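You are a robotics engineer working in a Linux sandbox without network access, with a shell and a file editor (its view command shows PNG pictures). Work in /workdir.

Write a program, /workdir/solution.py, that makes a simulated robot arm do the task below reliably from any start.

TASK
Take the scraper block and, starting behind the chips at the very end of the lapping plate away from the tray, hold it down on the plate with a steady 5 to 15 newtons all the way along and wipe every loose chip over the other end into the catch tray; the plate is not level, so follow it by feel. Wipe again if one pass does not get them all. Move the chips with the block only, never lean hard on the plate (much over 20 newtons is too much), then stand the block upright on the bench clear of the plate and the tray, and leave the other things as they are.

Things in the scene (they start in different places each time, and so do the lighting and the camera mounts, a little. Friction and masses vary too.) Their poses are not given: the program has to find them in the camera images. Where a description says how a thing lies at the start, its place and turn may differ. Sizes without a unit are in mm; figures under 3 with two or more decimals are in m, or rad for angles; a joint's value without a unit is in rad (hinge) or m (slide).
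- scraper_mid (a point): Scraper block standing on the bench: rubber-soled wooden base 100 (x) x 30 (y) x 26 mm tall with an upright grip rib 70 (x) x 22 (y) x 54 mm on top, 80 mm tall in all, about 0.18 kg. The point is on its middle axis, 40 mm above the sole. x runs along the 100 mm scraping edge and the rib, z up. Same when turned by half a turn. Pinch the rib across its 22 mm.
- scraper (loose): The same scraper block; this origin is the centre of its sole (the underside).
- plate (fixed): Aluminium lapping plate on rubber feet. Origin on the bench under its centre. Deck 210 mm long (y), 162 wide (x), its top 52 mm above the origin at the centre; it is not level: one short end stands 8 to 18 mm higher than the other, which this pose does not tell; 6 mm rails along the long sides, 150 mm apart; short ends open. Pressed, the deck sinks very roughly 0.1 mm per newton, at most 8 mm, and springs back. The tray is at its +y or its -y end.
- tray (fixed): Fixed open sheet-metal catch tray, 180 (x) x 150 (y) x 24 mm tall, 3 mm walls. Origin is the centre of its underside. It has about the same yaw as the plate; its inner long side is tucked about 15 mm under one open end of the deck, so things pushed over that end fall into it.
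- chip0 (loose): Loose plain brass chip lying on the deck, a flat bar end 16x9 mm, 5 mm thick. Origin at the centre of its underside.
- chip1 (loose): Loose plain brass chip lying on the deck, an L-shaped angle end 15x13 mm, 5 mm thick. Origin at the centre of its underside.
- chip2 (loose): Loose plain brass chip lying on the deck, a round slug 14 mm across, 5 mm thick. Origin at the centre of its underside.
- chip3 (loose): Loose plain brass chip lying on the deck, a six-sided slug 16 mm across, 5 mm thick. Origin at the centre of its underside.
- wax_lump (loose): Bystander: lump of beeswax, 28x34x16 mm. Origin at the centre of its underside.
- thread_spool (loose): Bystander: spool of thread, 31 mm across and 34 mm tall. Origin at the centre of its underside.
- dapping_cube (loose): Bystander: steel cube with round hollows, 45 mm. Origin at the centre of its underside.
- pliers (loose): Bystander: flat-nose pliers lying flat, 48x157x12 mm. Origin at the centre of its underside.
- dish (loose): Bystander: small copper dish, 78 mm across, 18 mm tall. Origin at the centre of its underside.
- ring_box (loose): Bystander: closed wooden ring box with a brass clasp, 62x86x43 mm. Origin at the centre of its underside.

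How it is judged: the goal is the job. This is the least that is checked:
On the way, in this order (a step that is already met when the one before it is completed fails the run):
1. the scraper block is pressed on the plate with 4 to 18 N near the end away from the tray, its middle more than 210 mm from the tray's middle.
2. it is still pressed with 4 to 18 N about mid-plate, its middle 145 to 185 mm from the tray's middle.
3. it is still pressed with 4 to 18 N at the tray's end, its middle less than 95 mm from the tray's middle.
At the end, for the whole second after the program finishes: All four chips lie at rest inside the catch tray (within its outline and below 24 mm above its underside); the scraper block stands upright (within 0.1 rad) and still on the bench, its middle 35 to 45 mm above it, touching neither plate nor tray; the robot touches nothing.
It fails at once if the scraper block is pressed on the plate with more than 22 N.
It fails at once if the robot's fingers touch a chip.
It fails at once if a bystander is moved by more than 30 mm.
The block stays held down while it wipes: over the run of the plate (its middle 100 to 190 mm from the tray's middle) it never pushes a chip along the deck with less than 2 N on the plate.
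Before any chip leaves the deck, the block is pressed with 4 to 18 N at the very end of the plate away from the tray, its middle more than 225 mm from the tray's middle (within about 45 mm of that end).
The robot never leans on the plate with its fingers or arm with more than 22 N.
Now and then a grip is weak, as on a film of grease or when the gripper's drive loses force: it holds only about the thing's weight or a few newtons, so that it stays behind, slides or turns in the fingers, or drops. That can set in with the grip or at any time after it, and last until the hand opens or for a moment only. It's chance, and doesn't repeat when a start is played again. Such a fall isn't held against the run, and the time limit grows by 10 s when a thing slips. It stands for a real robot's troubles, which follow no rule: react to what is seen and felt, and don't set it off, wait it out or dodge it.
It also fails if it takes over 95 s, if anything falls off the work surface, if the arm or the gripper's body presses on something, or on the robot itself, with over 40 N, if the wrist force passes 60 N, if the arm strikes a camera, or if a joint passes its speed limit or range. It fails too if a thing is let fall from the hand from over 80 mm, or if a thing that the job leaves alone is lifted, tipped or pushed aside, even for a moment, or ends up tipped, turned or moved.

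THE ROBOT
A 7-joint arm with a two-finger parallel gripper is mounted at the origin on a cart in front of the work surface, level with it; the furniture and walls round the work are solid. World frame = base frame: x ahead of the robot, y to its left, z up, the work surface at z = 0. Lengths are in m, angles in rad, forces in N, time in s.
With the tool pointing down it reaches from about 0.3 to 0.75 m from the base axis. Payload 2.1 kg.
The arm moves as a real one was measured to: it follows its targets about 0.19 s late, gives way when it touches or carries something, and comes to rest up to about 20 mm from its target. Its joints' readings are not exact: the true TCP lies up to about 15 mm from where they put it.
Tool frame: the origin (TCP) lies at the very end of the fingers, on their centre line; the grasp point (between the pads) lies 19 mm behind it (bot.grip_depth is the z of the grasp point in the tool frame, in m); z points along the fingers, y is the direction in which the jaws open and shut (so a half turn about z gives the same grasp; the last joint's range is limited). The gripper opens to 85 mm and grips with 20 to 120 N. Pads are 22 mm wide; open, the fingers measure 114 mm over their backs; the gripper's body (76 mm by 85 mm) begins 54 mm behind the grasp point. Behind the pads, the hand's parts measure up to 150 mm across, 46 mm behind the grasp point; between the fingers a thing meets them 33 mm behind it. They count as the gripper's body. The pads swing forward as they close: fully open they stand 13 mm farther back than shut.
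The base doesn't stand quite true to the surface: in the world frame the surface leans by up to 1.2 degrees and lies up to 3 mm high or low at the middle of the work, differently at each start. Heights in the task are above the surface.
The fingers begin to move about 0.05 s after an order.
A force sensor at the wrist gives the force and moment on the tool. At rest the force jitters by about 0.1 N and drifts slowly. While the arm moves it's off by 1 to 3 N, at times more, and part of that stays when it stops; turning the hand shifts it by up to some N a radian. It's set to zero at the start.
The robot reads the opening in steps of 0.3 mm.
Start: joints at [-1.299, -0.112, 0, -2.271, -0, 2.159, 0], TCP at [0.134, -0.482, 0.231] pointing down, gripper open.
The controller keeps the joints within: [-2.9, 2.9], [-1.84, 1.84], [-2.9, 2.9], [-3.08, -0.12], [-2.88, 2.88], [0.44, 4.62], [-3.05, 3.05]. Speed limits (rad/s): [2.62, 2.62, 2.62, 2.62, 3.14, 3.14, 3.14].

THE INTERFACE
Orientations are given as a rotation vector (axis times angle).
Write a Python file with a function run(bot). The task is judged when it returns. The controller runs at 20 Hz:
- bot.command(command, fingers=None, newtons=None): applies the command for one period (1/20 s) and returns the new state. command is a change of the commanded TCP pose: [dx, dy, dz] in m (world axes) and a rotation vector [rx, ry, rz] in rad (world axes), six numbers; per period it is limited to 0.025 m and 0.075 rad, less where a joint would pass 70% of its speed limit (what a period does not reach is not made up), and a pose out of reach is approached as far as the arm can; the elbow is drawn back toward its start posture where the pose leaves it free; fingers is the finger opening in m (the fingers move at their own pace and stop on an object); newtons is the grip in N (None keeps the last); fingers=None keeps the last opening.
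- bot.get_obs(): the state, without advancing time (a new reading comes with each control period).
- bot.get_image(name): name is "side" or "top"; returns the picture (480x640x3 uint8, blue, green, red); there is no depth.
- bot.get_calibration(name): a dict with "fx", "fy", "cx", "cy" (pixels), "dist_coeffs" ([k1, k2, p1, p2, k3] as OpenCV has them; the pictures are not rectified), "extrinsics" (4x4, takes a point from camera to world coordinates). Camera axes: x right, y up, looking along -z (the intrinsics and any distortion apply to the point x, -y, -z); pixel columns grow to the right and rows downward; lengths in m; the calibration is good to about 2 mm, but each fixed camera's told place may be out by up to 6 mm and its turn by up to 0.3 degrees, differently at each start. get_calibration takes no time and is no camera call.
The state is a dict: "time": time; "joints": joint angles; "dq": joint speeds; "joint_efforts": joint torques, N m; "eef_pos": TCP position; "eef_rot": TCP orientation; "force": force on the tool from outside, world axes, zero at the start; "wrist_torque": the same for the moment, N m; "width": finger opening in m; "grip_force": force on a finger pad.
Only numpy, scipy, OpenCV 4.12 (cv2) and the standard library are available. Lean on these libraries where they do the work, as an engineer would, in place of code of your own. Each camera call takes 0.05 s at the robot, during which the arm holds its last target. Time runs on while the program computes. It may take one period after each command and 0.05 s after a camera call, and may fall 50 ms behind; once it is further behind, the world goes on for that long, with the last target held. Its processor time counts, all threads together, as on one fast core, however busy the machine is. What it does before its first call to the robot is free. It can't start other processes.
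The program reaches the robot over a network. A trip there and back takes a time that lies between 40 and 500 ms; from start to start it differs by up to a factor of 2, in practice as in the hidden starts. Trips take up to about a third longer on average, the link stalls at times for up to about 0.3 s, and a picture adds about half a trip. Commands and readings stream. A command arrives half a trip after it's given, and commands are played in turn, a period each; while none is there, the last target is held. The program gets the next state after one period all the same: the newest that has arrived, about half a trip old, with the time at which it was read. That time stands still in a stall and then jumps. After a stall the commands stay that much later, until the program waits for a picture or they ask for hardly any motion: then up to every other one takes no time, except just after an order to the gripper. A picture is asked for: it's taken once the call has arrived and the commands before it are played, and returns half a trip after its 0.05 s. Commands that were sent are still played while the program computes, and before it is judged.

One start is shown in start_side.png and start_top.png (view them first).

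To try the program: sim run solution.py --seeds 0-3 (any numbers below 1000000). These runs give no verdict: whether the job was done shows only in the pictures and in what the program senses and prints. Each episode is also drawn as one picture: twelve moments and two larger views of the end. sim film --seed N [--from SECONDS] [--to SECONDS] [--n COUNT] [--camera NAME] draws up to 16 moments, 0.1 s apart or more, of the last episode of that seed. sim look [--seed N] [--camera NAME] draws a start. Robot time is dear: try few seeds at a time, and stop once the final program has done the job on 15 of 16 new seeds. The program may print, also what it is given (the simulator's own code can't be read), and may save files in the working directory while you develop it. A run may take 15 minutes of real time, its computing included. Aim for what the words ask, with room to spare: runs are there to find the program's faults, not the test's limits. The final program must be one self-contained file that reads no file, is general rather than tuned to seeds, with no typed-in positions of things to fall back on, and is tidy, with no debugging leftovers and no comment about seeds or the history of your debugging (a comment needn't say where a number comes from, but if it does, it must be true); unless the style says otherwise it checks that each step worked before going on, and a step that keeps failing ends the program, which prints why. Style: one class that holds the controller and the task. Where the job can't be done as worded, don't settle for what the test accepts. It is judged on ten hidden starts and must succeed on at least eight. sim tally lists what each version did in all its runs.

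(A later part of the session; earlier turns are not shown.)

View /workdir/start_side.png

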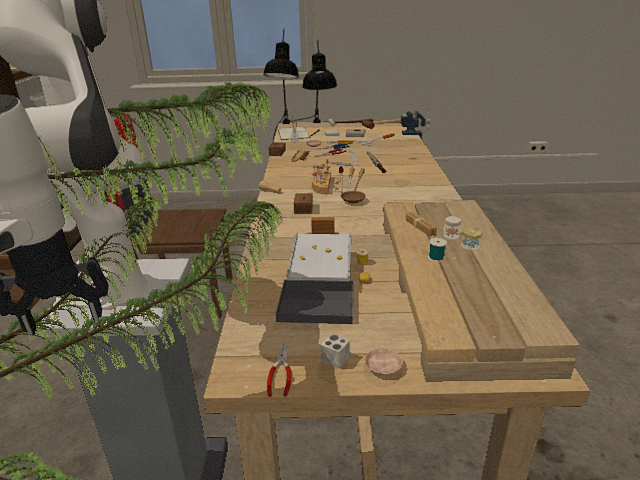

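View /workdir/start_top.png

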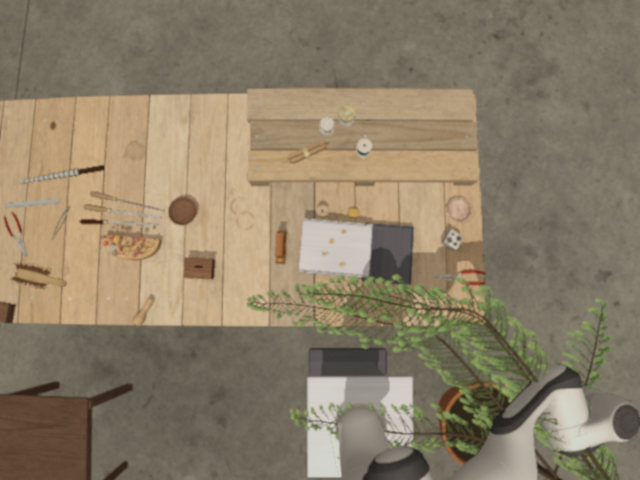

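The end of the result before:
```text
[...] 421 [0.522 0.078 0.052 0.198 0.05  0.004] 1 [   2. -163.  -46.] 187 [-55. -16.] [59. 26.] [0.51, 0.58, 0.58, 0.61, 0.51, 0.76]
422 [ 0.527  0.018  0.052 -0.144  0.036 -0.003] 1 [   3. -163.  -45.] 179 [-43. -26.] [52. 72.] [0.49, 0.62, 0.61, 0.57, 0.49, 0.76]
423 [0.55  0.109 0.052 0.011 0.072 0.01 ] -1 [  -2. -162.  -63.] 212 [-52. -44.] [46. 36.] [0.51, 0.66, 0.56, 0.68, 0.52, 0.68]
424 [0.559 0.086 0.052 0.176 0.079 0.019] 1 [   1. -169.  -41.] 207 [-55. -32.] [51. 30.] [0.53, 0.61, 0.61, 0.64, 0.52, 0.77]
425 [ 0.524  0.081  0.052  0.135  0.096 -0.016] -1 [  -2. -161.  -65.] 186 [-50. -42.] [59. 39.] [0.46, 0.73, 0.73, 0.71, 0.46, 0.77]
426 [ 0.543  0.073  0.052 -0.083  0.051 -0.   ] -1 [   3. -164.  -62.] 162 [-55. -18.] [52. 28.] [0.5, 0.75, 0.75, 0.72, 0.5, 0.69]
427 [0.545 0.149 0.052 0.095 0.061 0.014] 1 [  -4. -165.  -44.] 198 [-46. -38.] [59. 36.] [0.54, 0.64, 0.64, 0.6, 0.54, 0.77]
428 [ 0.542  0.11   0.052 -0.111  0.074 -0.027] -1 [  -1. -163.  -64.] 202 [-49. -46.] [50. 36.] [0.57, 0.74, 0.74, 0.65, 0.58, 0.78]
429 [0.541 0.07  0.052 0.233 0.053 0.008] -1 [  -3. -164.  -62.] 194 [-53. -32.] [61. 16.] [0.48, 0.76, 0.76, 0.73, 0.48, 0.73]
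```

```bash
cd /workdir && cat solution.py && cat off2.py && cat v.py
```

```text
"""Wipe the brass chips off the lapping plate into the tray with the scraper block.

The plate and the block are found by fitting their outlines to both cameras. The
arm's readings are then tied to that scene by looking at the block in the fingers
and by touch, and every stroke is made under force control.

A pose is [x, y, z, yaw, pitch about x, roll about y]. Deck coordinates are
(across, along, up) from the middle of the deck, `along` growing toward the tray.
"""
import itertools
from collections import deque

import cv2
import numpy as np
from scipy import ndimage, optimize
from scipy.spatial.transform import Rotation


def box(x, y, z):
    """The eight corners of a box, given its ranges."""
    return np.array(list(itertools.product(x, y, z)))


DT = 0.05
UP = np.array([0.0, 0.0, 1.0])
TOOL_DOWN = Rotation.from_euler("x", np.pi)
CAMERAS = ("top", "side")
PICTURE_SIZE = (480, 640)
WORK_X, WORK_Y = (0.28, 0.78), (-0.45, 0.45)    # part of the bench that is searched
PARK = np.array([0.33, -0.33, 0.19])            # arm out of both cameras' way

DECK_END, DECK_SIDE, DECK_HEIGHT = 0.105, 0.075, 0.052
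DECK = [box((-0.075, 0.075), (-0.105, 0.105), (-1e-4, 0))]
PLATE = [box((-0.081, 0.081), (-0.105, 0.105), (-0.010, 0)),
         box((-0.081, -0.075), (-0.105, 0.105), (0, 0.006)),
         box((0.075, 0.081), (-0.105, 0.105), (0, 0.006))]
# The block as it shows, less its rounded edges; its wood begins above the rubber sole.
RIB = box((-0.034, 0.034), (-0.010, 0.010), (0.026, 0.079))
BLOCK = [box((-0.049, 0.049), (-0.014, 0.014), (0.001, 0.026)), RIB]
WOOD = [box((-0.049, 0.049), (-0.014, 0.014), (0.009, 0.026)), RIB]

HOLD = 0.031            # the sole lies this far beyond the fingertips
GRIP_FORCE = 80.0
WIPE_FORCE = 10.3
WIPE_SPEED = 0.032
FORCE_P = 0.0005        # m of descent per newton missing
FORCE_I = 0.0021        # m/s of descent per newton missing
CLEARANCE = 0.022       # of the carried sole above the deck
MAX_LANE = 0.018        # keeps the block's ends off the rails
LANDING_LANE = 0.014    # the same with more to spare, for setting it down
STROKE = 0.094          # the block's middle runs from -STROKE to +STROKE
FIXED = 1e-5            # spread of a pose parameter that is not to be fitted
MAX_PASSES = 4
MAX_ATTEMPTS = 6


class Failed(Exception):
    """The job cannot go on."""


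class BadGrip(Exception):
    """The block is not, or no longer, held as it should be."""


class ChipWiper:
    def __init__(self, bot):
        self.bot = bot
        self.obs = bot.get_obs()
        self.calibration = {name: bot.get_calibration(name) for name in CAMERAS}
        self.camera_shift = {name: np.zeros(3) for name in CAMERAS}
        self.plate = None
        self.to_tray = 1            # sign of the plate's y axis toward the tray
        self.home = None            # where the block stood at the start
        self.chips = None           # deck coordinates of the points covered by chips
        self.passes = 0
        self.holding = False

        # The arm is steered by the point where the held block's sole is, or would be.
        self.offset = np.zeros(3)       # scene position minus what the joints read
        self.bare_offset = np.zeros(3)  # the same without the block's seat in the fingers
        self.roll = 0.0                 # the hand's roll at which the held sole lies flat
        self.goal, self.goal_rot = self.reading()
        self.recent_goals = deque([(self.goal, self.goal_rot)], maxlen=8)
        self.trim = np.zeros(6)         # integral correction of the arm's resting error
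        self.sent = (self.obs["eef_pos"], self.goal_rot)
        self.fresh = True               # False while the link stalls
        self.forces = deque([self.obs["force"]], maxlen=4)
        self.tare = np.zeros(3)
        self.force_error = 0.0

    def say(self, text):
        print(f"{self.obs['time']:5.1f} s  {text}")

    # ------------------------------------------------------------------ geometry

    @staticmethod
    def rotation(pose):
        return Rotation.from_euler("ZXY", pose[3:])

    def place(self, pose, points):
        return self.rotation(pose).apply(points) + pose[:3]

    def from_deck(self, points):
        return self.place(self.plate, np.multiply(points, [1, self.to_tray, 1]))

    def to_deck(self, points):
        local = self.rotation(self.plate).inv().apply(points - self.plate[:3])
        return local * [1, self.to_tray, 1]

    def deck_pose(self, across, along, up):
        """Pose of the block with its sole parallel to the deck."""
        return np.r_[self.from_deck([across, along, up]), self.plate[3:5], 0]

    def over_deck(self, point):
        across, along, _ = self.to_deck(point)
        return abs(across) < DECK_SIDE and abs(along) < DECK_END + 0.005

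    def standing_pose(self, pose):
        """The pose the block would have if it stood on whatever lies below `pose`."""
        if self.over_deck(pose[:3]):
            across, along, _ = self.to_deck(pose[:3])
            return np.r_[self.from_deck([across, along, 0]), pose[3], self.plate[4], 0]
        return np.r_[pose[:2], self.home[2], pose[3], 0, 0]

    # -------------------------------------------------------------------- vision

    def picture(self, name):
        image = self.bot.get_image(name).astype(np.float32)
        self.obs = self.bot.get_obs()
        return image

    def eye(self, name):
        return np.asarray(self.calibration[name]["extrinsics"])[:3, 3] + self.camera_shift[name]

    def project(self, name, points):
        c = self.calibration[name]
        local = (np.reshape(points, (-1, 3)) - self.eye(name)) @ np.asarray(c["extrinsics"])[:3, :3]
        matrix = np.array([[c["fx"], 0, c["cx"]], [0, c["fy"], c["cy"]], [0, 0, 1]])
        return cv2.projectPoints(local * [1, -1, -1], np.zeros(3), np.zeros(3), matrix,
                                 np.asarray(c["dist_coeffs"], float))[0][:, 0]

    @staticmethod
    def grid(x_range, y_range, z, step):
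        x, y = np.meshgrid(np.arange(*x_range, step), np.arange(*y_range, step))
        return np.stack([x, y, np.full_like(x, z)], axis=-1)

    def rectify(self, name, image, points, transform=None):
        """The picture's values at a grid of points (in the scene after `transform`)."""
        flat = points.reshape(-1, 3)
        pixels = self.project(name, transform(flat) if transform else flat)
        pixels = pixels.astype(np.float32).reshape(*points.shape[:2], 2)
        return cv2.remap(image, pixels, None, cv2.INTER_LINEAR)

    @staticmethod
    def sample(image, pixels):
        return ndimage.map_coordinates(image, pixels.T[::-1], order=1, mode="nearest")

    def bench_level(self, name, image):
        bench = self.rectify(name, image, self.grid(WORK_X, WORK_Y, 0, 0.02))
        return np.median(bench, axis=(0, 1))

    @staticmethod
    def yellowness(image):
        """A colour ratio, so shadows hardly change it."""
        blue, green, red = np.log(image + 8).transpose(2, 0, 1)
        return np.minimum(red, (red + green) / 2) - blue

    @staticmethod
    def redness(image):
        _, green, red = image.transpose(2, 0, 1)
        return (red - green) / (red + green + 20)

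    def wood_cue(self, name, image):
        """How much redder than the bench each pixel is: about 0.1 on the block."""
        redness = self.redness(image)
        return np.clip(redness - self.bench_level(name, redness), 0, 0.2)

    def dark_cue(self, name, image):
        """How much less blue than the bench each pixel is. This outlasts glare."""
        blue = np.log(image[..., 0] + 15)
        return np.clip(self.bench_level(name, blue) - blue, 0, None)

    def outline(self, name, boxes, pose, step=0.004):
        """Model points on the silhouette of some boxes, and its outward image normals."""
        corners = [self.project(name, self.place(pose, b)).astype(np.float32) for b in boxes]
        hulls = [cv2.convexHull(c, returnPoints=False)[:, 0] for c in corners]
        points, normals = [], []
        for model, pixels, hull in zip(boxes, corners, hulls):
            for i, j in zip(hull, np.roll(hull, -1)):
                edge = pixels[j] - pixels[i]
                normal = np.array([edge[1], -edge[0]]) / np.linalg.norm(edge)
                count = int(np.linalg.norm(model[j] - model[i]) / step)
                for t in (np.arange(count) + 0.5) / max(count, 1):
                    outside = (pixels[i] + t * edge + 0.3 * normal).tolist()
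                    if all(cv2.pointPolygonTest(c[h], outside, False) < 0
                           for c, h in zip(corners, hulls)):
                        points.append(model[i] + t * (model[j] - model[i]))
                        normals.append(normal)
        return np.array(points), np.array(normals)

    def fit(self, layers, guess, spread, visible=None, blurs=(3.0, 1.5, 0.8)):
        """Move a model until its outline lies on the edges in the pictures.

        A layer is (camera, boxes, image that is high on the boxes). `spread` is how
        far each pose parameter is expected to be from `guess`. Returns the pose and
        the mean contrast across the outline, from about 0 (not there) to 1.
        """
        spread = np.asarray(spread)
        unit = np.minimum([0.003] * 3 + [0.04] * 3, 2 * spread)

        def contrast(x, edges, reach):
            steps = []
            for name, image, points, normals in edges:
                pixels = self.project(name, self.place(guess + x * unit, points))
                steps.append(self.sample(image, pixels - reach * normals)
                             - self.sample(image, pixels + reach * normals))
            return np.concatenate(steps)

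        def cost(x, edges, reach):
            return 0.15 * np.sum((x * unit / spread) ** 2) - contrast(x, edges, reach).sum()

        x = np.zeros(6)
        for blur in blurs:
            pose, edges = guess + x * unit, []
            for name, boxes, image in layers:
                points, normals = self.outline(name, boxes, pose)
                seen = visible(name, self.place(pose, points)) if visible else slice(None)
                if len(points[seen]):
                    edges.append((name, cv2.GaussianBlur(image, (0, 0), blur),
                                  points[seen], normals[seen]))
            if not edges:
                return pose, 0.0
            x = optimize.minimize(cost, x, (edges, blur), method="L-BFGS-B",
                                  options={"eps": 0.03, "maxiter": 30, "ftol": 1e-5}).x
        return guess + x * unit, contrast(x, edges, 1.5).mean()

    def match_rectangle(self, plan_at, height, half_size, gap):
        """Rough pose of the rectangle on which a plan view is high, and low a `gap` around it."""
        step, band = 0.004, 0.018
        points = self.grid(WORK_X, WORK_Y, height, step)
        plan = plan_at(points)
        reach = step * np.ceil((np.hypot(*half_size) + gap + band) / step)
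        window = self.grid((-reach, reach + step / 2), (-reach, reach + step / 2), 0, step)
        matches = []
        for yaw in np.arange(-np.pi / 2, np.pi / 2, np.pi / 32):
            turned = window @ Rotation.from_euler("z", yaw).as_matrix()
            outside = (np.abs(turned[..., :2]) - half_size).max(axis=2)
            core, ring = outside < 0, (outside > gap) & (outside < gap + band)
            match = cv2.filter2D(plan, -1, core / core.sum() - ring / ring.sum(),
                                 borderType=cv2.BORDER_CONSTANT)
            _, peak, _, (u, v) = cv2.minMaxLoc(match)
            matches.append((peak, *points[v, u], yaw, 0, 0))
        return np.array(max(matches)[1:])

    def find_plate(self, images):
        """Find the plate, its slope and the tray's end, and make the cameras agree on it."""
        metal = {}      # about 0 on the bench in light and shade, high on bright grey
        for name, image in images.items():
            blue, _, red = self.bench_level(name, image)
            metal[name] = np.clip(image[..., 0] - 0.9 * blue / red * image[..., 2], 0, None)
        self.plate = self.match_rectangle(lambda points: self.rectify("top", metal["top"], points),
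                                          DECK_HEIGHT, (0.081, DECK_END), 0.002)
        deck = self.grid((-0.06, 0.06), (-0.08, 0.08), 0, 0.005)

        def relative_to_deck(name, values):
            return values / np.percentile(self.rectify(name, values, deck, self.from_deck), 70)

        top_metal, side_metal = (relative_to_deck(name, metal[name]) for name in CAMERAS)
        light = relative_to_deck("side", images["side"].mean(axis=2))
        body = ("side", PLATE, np.clip((side_metal - 0.2) / 0.3, 0, 1))
        face = ("side", DECK, np.clip((side_metal - 0.55) / 0.35, 0, 1)
                * np.clip((light - 0.75) / 0.2, 0, 1))
        hidden = np.zeros(PICTURE_SIZE)
        for block in self.upright_guesses(images):
            hidden += self.cover(self.place(block, RIB), margin=4)

        def clear_of_block(name, points):
            return self.sample(hidden, self.project(name, points)) == 0

        # The top camera places the plate; the side camera gives its tilt. A shadow's
        # edge looks like the edge of the deck's face, so that only polishes the fit.
        top_layers = [("top", PLATE, top_metal)]
        in_plan = [0.02, 0.02, FIXED, 0.1, FIXED, FIXED]
        in_view = [0.02, FIXED, 0.02, 0.005, 0.05, 0.015]
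        top, _ = self.fit(top_layers, self.plate, in_plan)
        side, side_score = max((self.fit([body], np.r_[top[:4], slope, 0], in_view, clear_of_block)
                                for slope in (-0.06, 0.06)), key=lambda result: result[1])
        side, _ = self.fit([body, face], np.r_[side[:3], top[3], side[4], 0], in_view,
                           clear_of_block, blurs=(1.0, 0.8))
        top, top_score = self.fit(top_layers, np.r_[top[:4], side[4:]], in_plan, blurs=(0.8,))
        if min(top_score, side_score) < 0.25:
            raise Failed("the plate's outline does not fit the pictures")
        self.plate = np.r_[(top[0] + side[0]) / 2, top[1:]]
        self.camera_shift = {"top": self.plate[:3] - top[:3], "side": self.plate[:3] - side[:3]}

        beyond = self.grid((-0.05, 0.05), (0.13, 0.22), -0.04, 0.01)
        ahead, behind = (np.median(self.rectify("top", images["top"][..., 2], beyond * [1, end, 1],
                                                self.from_deck)) for end in (1, -1))
        self.to_tray = 1 if ahead < behind else -1      # the tray is the darker

    def clear_of_plate(self, name, points):
        """Which points the plate does not hide from a camera."""
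        local, eye = self.to_deck(points), self.to_deck(self.eye(name))
        crossing = local + (eye - local) * (local[:, 2] / (local[:, 2] - eye[2]))[:, None]
        inside = np.all(np.abs(crossing[:, :2]) < [DECK_SIDE + 0.01, DECK_END + 0.012], axis=1)
        return ~(inside & (local[:, 2] < 0))

    def cover(self, corners, margin):
        """1 where a body may hide the deck from the side camera, with a margin in pixels."""
< truncated lines 310-627 >
        while self.reading()[0][2] < seated + 0.0012 and self.goal[2] < seated + 0.03:
            self.goal = self.goal + 0.012 * DT * UP
            self.step(free=(1, 1, 0))
        self.wait(0.3, free=(1, 1, 0))
        self.set_fingers(0, newtons=GRIP_FORCE)
        self.holding = True
        self.offset[2] += block[2] - self.hand()[2]
        self.bare_offset = self.offset.copy()
        self.roll = self.hand()[5]
        self.check_fingers()
        self.say("block gripped")

    def lift(self):
        """Raise the block straight up to where it clears the chips and the rails."""
        hand = self.hand()
        along = np.clip(self.to_deck(hand[:3])[1], -DECK_END, DECK_END)
        hand[2] = self.from_deck([0, along, CLEARANCE])[2]
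        hand[5] = 0
        self.trim[2] = 0.008        # about what the joints' friction holds back

        def caught():
            self.check_fingers()
            return self.obs["force"][2] < -12

        if not (self.move(hand, 0.06, caught) and self.settle(0.006, 0.007, caught)):
            raise BadGrip("the block is caught on something")

    def carry(self, pose, speed):
        """Move the lifted block sideways, giving up if it bumps into something."""
        self.zero_force()
        if not self.move(pose, speed, lambda: self.side_force() > 7):
            raise BadGrip("the carried block met something")

    def safe_stand(self):
        """Where to stand a hanging block: on the deck clear of its edges, or back on the bench."""
        hand = self.hand()
        if not self.over_deck(hand[:3]):
            return self.home if self.to_deck(hand[:3])[1] < 0 else self.standing_pose(hand)
        across, along, _ = self.to_deck(hand[:3])
        inner = min(self.behind_chips() - 0.004, -0.088)
        return self.deck_pose(np.clip(across, -LANDING_LANE, LANDING_LANE),
                              np.clip(along, inner, 0.085), 0)

    def open_hand(self, opening):
        self.set_fingers(min(opening, 0.085))
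        self.holding, self.offset, self.roll = False, self.bare_offset.copy(), 0.0

    def release(self):
        """Stand the block down and open the fingers. Returns where it stands."""
        rest = self.standing_pose(self.hand())
        if self.hand()[2] > rest[2] + 0.004:
            rest = self.safe_stand()
            self.move(np.r_[rest[:2], self.hand()[2], rest[3:5], 0], 0.05, free=(1, 1, 0))
            self.wait(0.2, free=(1, 1, 0))
            self.zero_force()
            self.drop_lift_trim()
            if not self.over_deck(rest[:3]):
                self.move(np.r_[rest[:3] + 0.012 * UP, rest[3], 0, 0], 0.045, self.touching,
                          free=(1, 1, 0))
            self.feel_down(self.hand()[2] - rest[2] + 0.012, 0.016)
        self.relax()
        self.open_hand(0.056)
        return rest

    def let_go(self):
        """End a bad grip. Returns the block's pose if it now stands between the fingers."""
        self.relax()
        if self.holding and self.obs["width"] > 0.01:
            try:
                return self.release()
            except BadGrip as trouble:
                self.say(trouble)
        self.open_hand(max(self.obs["width"] + 0.015, 0.056))
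        return None

    def within_grasp(self, block):
        """Whether the block stands upright, with room for a finger on either side."""
        if self.over_deck(block[:3]) and block[2] > DECK_HEIGHT / 2:
            return True
        across, along, _ = np.abs(self.to_deck(block[:3]))
        return abs(block[4]) < 0.15 and (along > DECK_END + 0.045 or across > DECK_SIDE + 0.04)

    def retrieve(self, block):
        """Stand a block that fell over or against the plate at home, holding the rib's ends."""
        def hand_pose(tip, rot):
            return np.r_[tip - rot.apply(HOLD * UP), rot.as_euler("ZXY")]

        self.say("fetching the fallen block")
        tilt = block[4] - np.clip(block[4], -0.6, 0.6)
        rot = Rotation.from_euler("ZXZ", [block[3], tilt, np.pi / 2])
        tip = self.to_deck(self.place(block, 0.056 * UP) - rot.apply(0.01 * UP))
        tip[1] = min(tip[1], -DECK_END - 0.018)     # the fingers pass beside the plate
        tip = self.from_deck(tip)
        self.move(hand_pose(tip + rot.apply(0.06 * UP) + 0.06 * UP, rot), 0.25, fingers=0.085)
        self.straddle(hand_pose(tip + rot.apply(0.045 * UP), rot), hand_pose(tip, rot), 0.007)
        self.set_fingers(0, newtons=GRIP_FORCE)
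        if not 0.06 < self.obs["width"] < 0.078:
            raise BadGrip("the fingers missed the rib's ends")

        righting = self.rotation(self.home) * self.rotation(block).inv()
        tip = self.hand()[:3] + rot.apply(HOLD * UP)
        away = self.from_deck([0, -0.03, 0]) - self.plate[:3]
        self.move(hand_pose(tip + away + 0.02 * UP, rot), 0.04)
        tip, rot = self.home[:3] + righting.apply(tip - block[:3]), righting * rot
        self.move(hand_pose(tip + 0.018 * UP, rot), 0.05)
        self.settle(flat=0.005)
        self.zero_force()
        self.feel_down(0.04, 0.016)
        self.relax()
        self.set_fingers(0.085)
        self.move(hand_pose(tip + rot.apply(0.05 * UP) + 0.03 * UP, rot), 0.1)

    def withdraw(self):
        """Rise clear of the block and park. Returns pictures of the scene."""
        hand = self.hand()
        self.move(np.r_[hand[:2], max(hand[2] + 0.09, 0.14), hand[3], 0, 0], 0.12)
        self.move(np.r_[PARK, 0, 0, 0], 0.3)
        self.wait(0.3)
        return {name: self.picture(name) for name in CAMERAS}

    # ------------------------------------------------------------------- the wipe

    def choose_lane(self):
        """Take all the chips at once if the block spans them, else those of one side."""
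        low, high = self.chips[:, 0].min(), self.chips[:, 0].max()
        if high - low < 0.084:
            lane = np.clip(0, high - 0.042, low + 0.042)
        elif high - low < 0.102:
            lane = (low + high) / 2
        else:
            lane = low + 0.044 if -low > high else high - 0.044
        return np.clip(lane, -MAX_LANE, MAX_LANE)

    def behind_chips(self):
        """The place along the deck at which the block's face would meet the first chip."""
        return self.chips[:, 1].min(initial=DECK_END) - 0.015

    def land(self, lane):
        """Press the block onto the far end of the deck, behind all the chips."""
        lane = np.clip(lane, -LANDING_LANE, LANDING_LANE)
        behind = self.behind_chips()
        along = np.clip(behind - 0.007, -0.099, -STROKE)
        for _ in range(3):
            self.carry(self.deck_pose(lane, along, CLEARANCE), 0.07)
            self.settle(flat=0.003)
            self.check_carried()
            self.zero_force()
            self.drop_lift_trim()
            self.move(self.deck_pose(lane, along, 0.008), 0.025, self.touching, free=(1, 1, 0))
            self.feel_down(self.to_deck(self.hand()[:3])[2] + 0.012, 0.012)
            self.force_error = WIPE_FORCE - self.force()
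            for _ in range(round(5 / DT)):
                self.press()
                if self.force() > WIPE_FORCE - 0.7:
                    break
            else:
                raise BadGrip("the force on the plate does not build up")

            hand = self.hand()
            guess = self.raised(self.standing_pose(hand), -0.001)      # the deck gives
            block, _ = self.look_at_block(guess, [0.01, 0.008, FIXED, FIXED, FIXED, 0.03])
            if abs(block[2] - hand[2]) > 0.009:
                raise BadGrip("the block met the deck at the wrong height")
            self.offset += block[:3] - hand[:3]
            across, reached, _ = self.to_deck(block[:3])
            if abs(across) < 0.024 and -DECK_END - 0.003 < reached < min(behind + 0.003, -0.085):
                return
            self.say("the block came down off its mark")
            self.relax()
            self.lift()
        raise Failed("the block cannot be set down behind the chips")

    def stroke(self, lane):
        """Push the pressed block along the lane until its face is over the tray."""
        end = STROKE + 0.005 * (self.chips[:, 1].max() > 0.09)      # a chip left on the brink
        forces = []
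        for tick in range(round(15 / DT)):
            across, along, _ = self.to_deck(self.hand()[:3])
            if along > end:
                self.passes += 1
                self.say(f"pass {self.passes} made with {min(forces):.1f} to {max(forces):.1f} N")
                return
            speed = np.clip(1.3 * (end - along), 0.008, min(WIPE_SPEED, 0.01 + 0.001 * tick))
            self.press([0.8 * (lane - across), speed * (4 < self.force() < 17), 0])
            forces.append(self.force())
            self.check_fingers()
            if self.side_force() > 22:
                break
        raise BadGrip("the block is stuck on the deck")

    def draw_back(self):
        """Draw the pressed block off the chips it was pushing."""
        target = np.clip(self.to_deck(self.hand()[:3])[1] - 0.006, -0.085, 0.08)
        self.goal = np.r_[self.reading()[0][:2], self.goal[2]]
        for _ in range(round(1.5 / DT)):
            if self.to_deck(self.hand()[:3])[1] < target:
                break
            self.press([0, -0.025, 0])

    def come_back(self):
        """Carry the block back along its lane, and see what is left on the deck.

        The side camera sees the whole deck only while the hand is at the end away from it.
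        """
        block, image = self.check_carried()
        across, along, _ = self.to_deck(block[:3])
        self.carry(self.deck_pose(np.clip(across, -MAX_LANE, MAX_LANE), -STROKE, CLEARANCE), 0.12)
        if self.to_deck(self.eye("side"))[1] > 0:
            self.settle(flat=0.006)
            block, image = self.check_carried()
            self.chips = self.find_chips(image, block)
        elif along > 0.07:
            self.chips = self.find_chips(image, block)

    def wipe(self):
        lane = self.choose_lane()
        self.land(lane)
        try:
            self.stroke(lane)
        except BadGrip:
            self.draw_back()
            raise
        self.relax()
        self.lift()
        self.come_back()

    # ------------------------------------------------------------------- the task

    def survey(self):
        images = {name: self.picture(name) for name in CAMERAS}
        self.find_plate(images)
        self.home = self.find_block(images)
        self.chips = self.find_chips(images["side"], self.home)
        if not len(self.chips):
            raise Failed("no chips are to be seen on the deck")

    def inspect(self):
        """Get out of the way and see where the block and the chips are."""
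        images = self.withdraw()
        block = self.find_block(images)
        self.chips = self.find_chips(images["side"], block)
        return block, images

    def work(self, block):
        """From the fingers being round the rib to the block being back on the bench."""
        self.grip(block)
        self.lift()
        if self.to_deck(block[:3])[1] > -DECK_END:
            self.come_back()
        else:
            self.check_carried()
        while len(self.chips) and self.passes < MAX_PASSES:
            self.wipe()
        height = self.from_deck([0, -DECK_END, CLEARANCE])[2]
        self.carry(np.r_[self.home[:2], height, self.home[3], 0, 0], 0.07)
        self.settle(flat=0.006)
        self.check_carried()
        self.release()
        self.say("block put back")

    def run(self):
        self.survey()
        block, within_fingers = self.home, False
        for _ in range(MAX_ATTEMPTS):
            try:
                if not within_fingers:
                    if not self.within_grasp(block):
                        self.retrieve(block)
                        block = self.home
                    self.reach(block)
                self.work(block)
            except BadGrip as trouble:
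                self.say(f"{trouble}; letting go")
                block = self.let_go()
                if block is not None and (len(self.chips) or self.over_deck(block[:3])):
                    within_fingers = True
                    continue
            within_fingers = False
            block, images = self.inspect()
            put_away = abs(block[4]) < 0.15 and self.to_deck(block[:3])[1] < -DECK_END - 0.03
            if put_away and not len(self.chips):
                self.say(f"done: deck clear, {self.count_in_tray(images['top'])} brass spots "
                         "seen in the tray, block upright on the bench")
                return
            if put_away and self.passes >= MAX_PASSES:
                raise Failed(f"chips are still on the deck after {self.passes} passes")
        raise Failed(f"the job is not done after {MAX_ATTEMPTS} grips")


def run(bot):
    wiper = ChipWiper(bot)
    try:
        wiper.run()
    except Failed as reason:
        wiper.say(f"stopped: {reason}")
from off import *
import glob
T={}
for f in sorted(glob.glob('d/s*.pkl'),key=lambda f:int(f[3:-4])):
    D=pickle.load(open(f,'rb')); w=ChipWiper(B(D)); Q=[]
    of=w.fit
    def fit(*a,**k):
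        r=of(*a,**k); Q.append(round(float(r[1]),2)); return r
    w.fit=fit
    try: w.survey()
    except Failed as e: print(f,'FAILED',e,Q); continue
    print(f[3:-4],np.round(w.plate,3),w.to_tray,np.round(w.to_deck(w.home[:3])*1e3),len(w.chips),np.round(w.chips.min(0)[:2]*1e3),np.round(w.chips.max(0)[:2]*1e3),Q)
    row=[]
    for n in CAMERAS:
        c=w.project(n,(w.plate[:3]*3+w.home[:3])/4)[0].astype(int)-[65,50]
        z=cv2.resize(D[n][0][c[1]:c[1]+100,c[0]:c[0]+130],None,fx=3.6,fy=3.6,interpolation=cv2.INTER_NEAREST)
        for pose,M in ((w.plate,PLATE),(w.home,BLOCK)):
            for uv in (w.project(n,w.place(pose,w.outline(n,M,pose)[0]))-c+.5)*3.6: cv2.circle(z,tuple(uv.astype(int)),1,(255,0,255),-1)
        for uv in (w.project(n,w.from_deck(w.chips[::2]))-c+.5)*3.6: cv2.circle(z,tuple(uv.astype(int)),0,(255,0,0),-1)
        cv2.putText(z,f[3:-4],(5,25),0,.9,(255,255,255),2); row.append(z)
    T[w.plate[0]]=np.hstack(row)
T=[T[k] for k in sorted(T)[:10]]
cv2.imwrite('z.png',np.vstack([np.hstack(T[i:i+2]) for i in range(0,10,2)]))
from lg import *
import glob
for f in sorted(glob.glob('logs/*.pkl')):
  D,w=load(f[5:-4]); out=[];ch=[]
  for i,p,q in D['F']:
    t,n,im=D['I'][i]; im=im.astype(np.float32)
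    if D['I'][i-1][1]=='top': continue
    g=p+[.003,0,.003,0,0,0]; g[5]=0
    r,s=w.fit_block({'side':im},g,[0.01, FIXED, 0.015, FIXED, FIXED, 0.1]); d=(r-p)*1e3
    out.append('%.0f,%.0f,%.0f|%.2f'%(d[0],d[2],r[5]*100,s))
    a=w.to_deck(p[:3])
    if (w.to_tray==1 and a[1]>.07 and a[2]>.01) or (w.to_tray==-1 and a[1]<-.08 and a[2]>.01 and t>25): ch.append(len(w.find_chips(im,p)))
  i,p,q=D['F'][1]
  print(f[5:-4],' '.join(out),ch,'finger %.0f'%(1e3*w.find_fingers(D['I'][i][2].astype(np.float32),p)),'tray',w.count_in_tray(D['I'][-2][2].astype(np.float32)))
```

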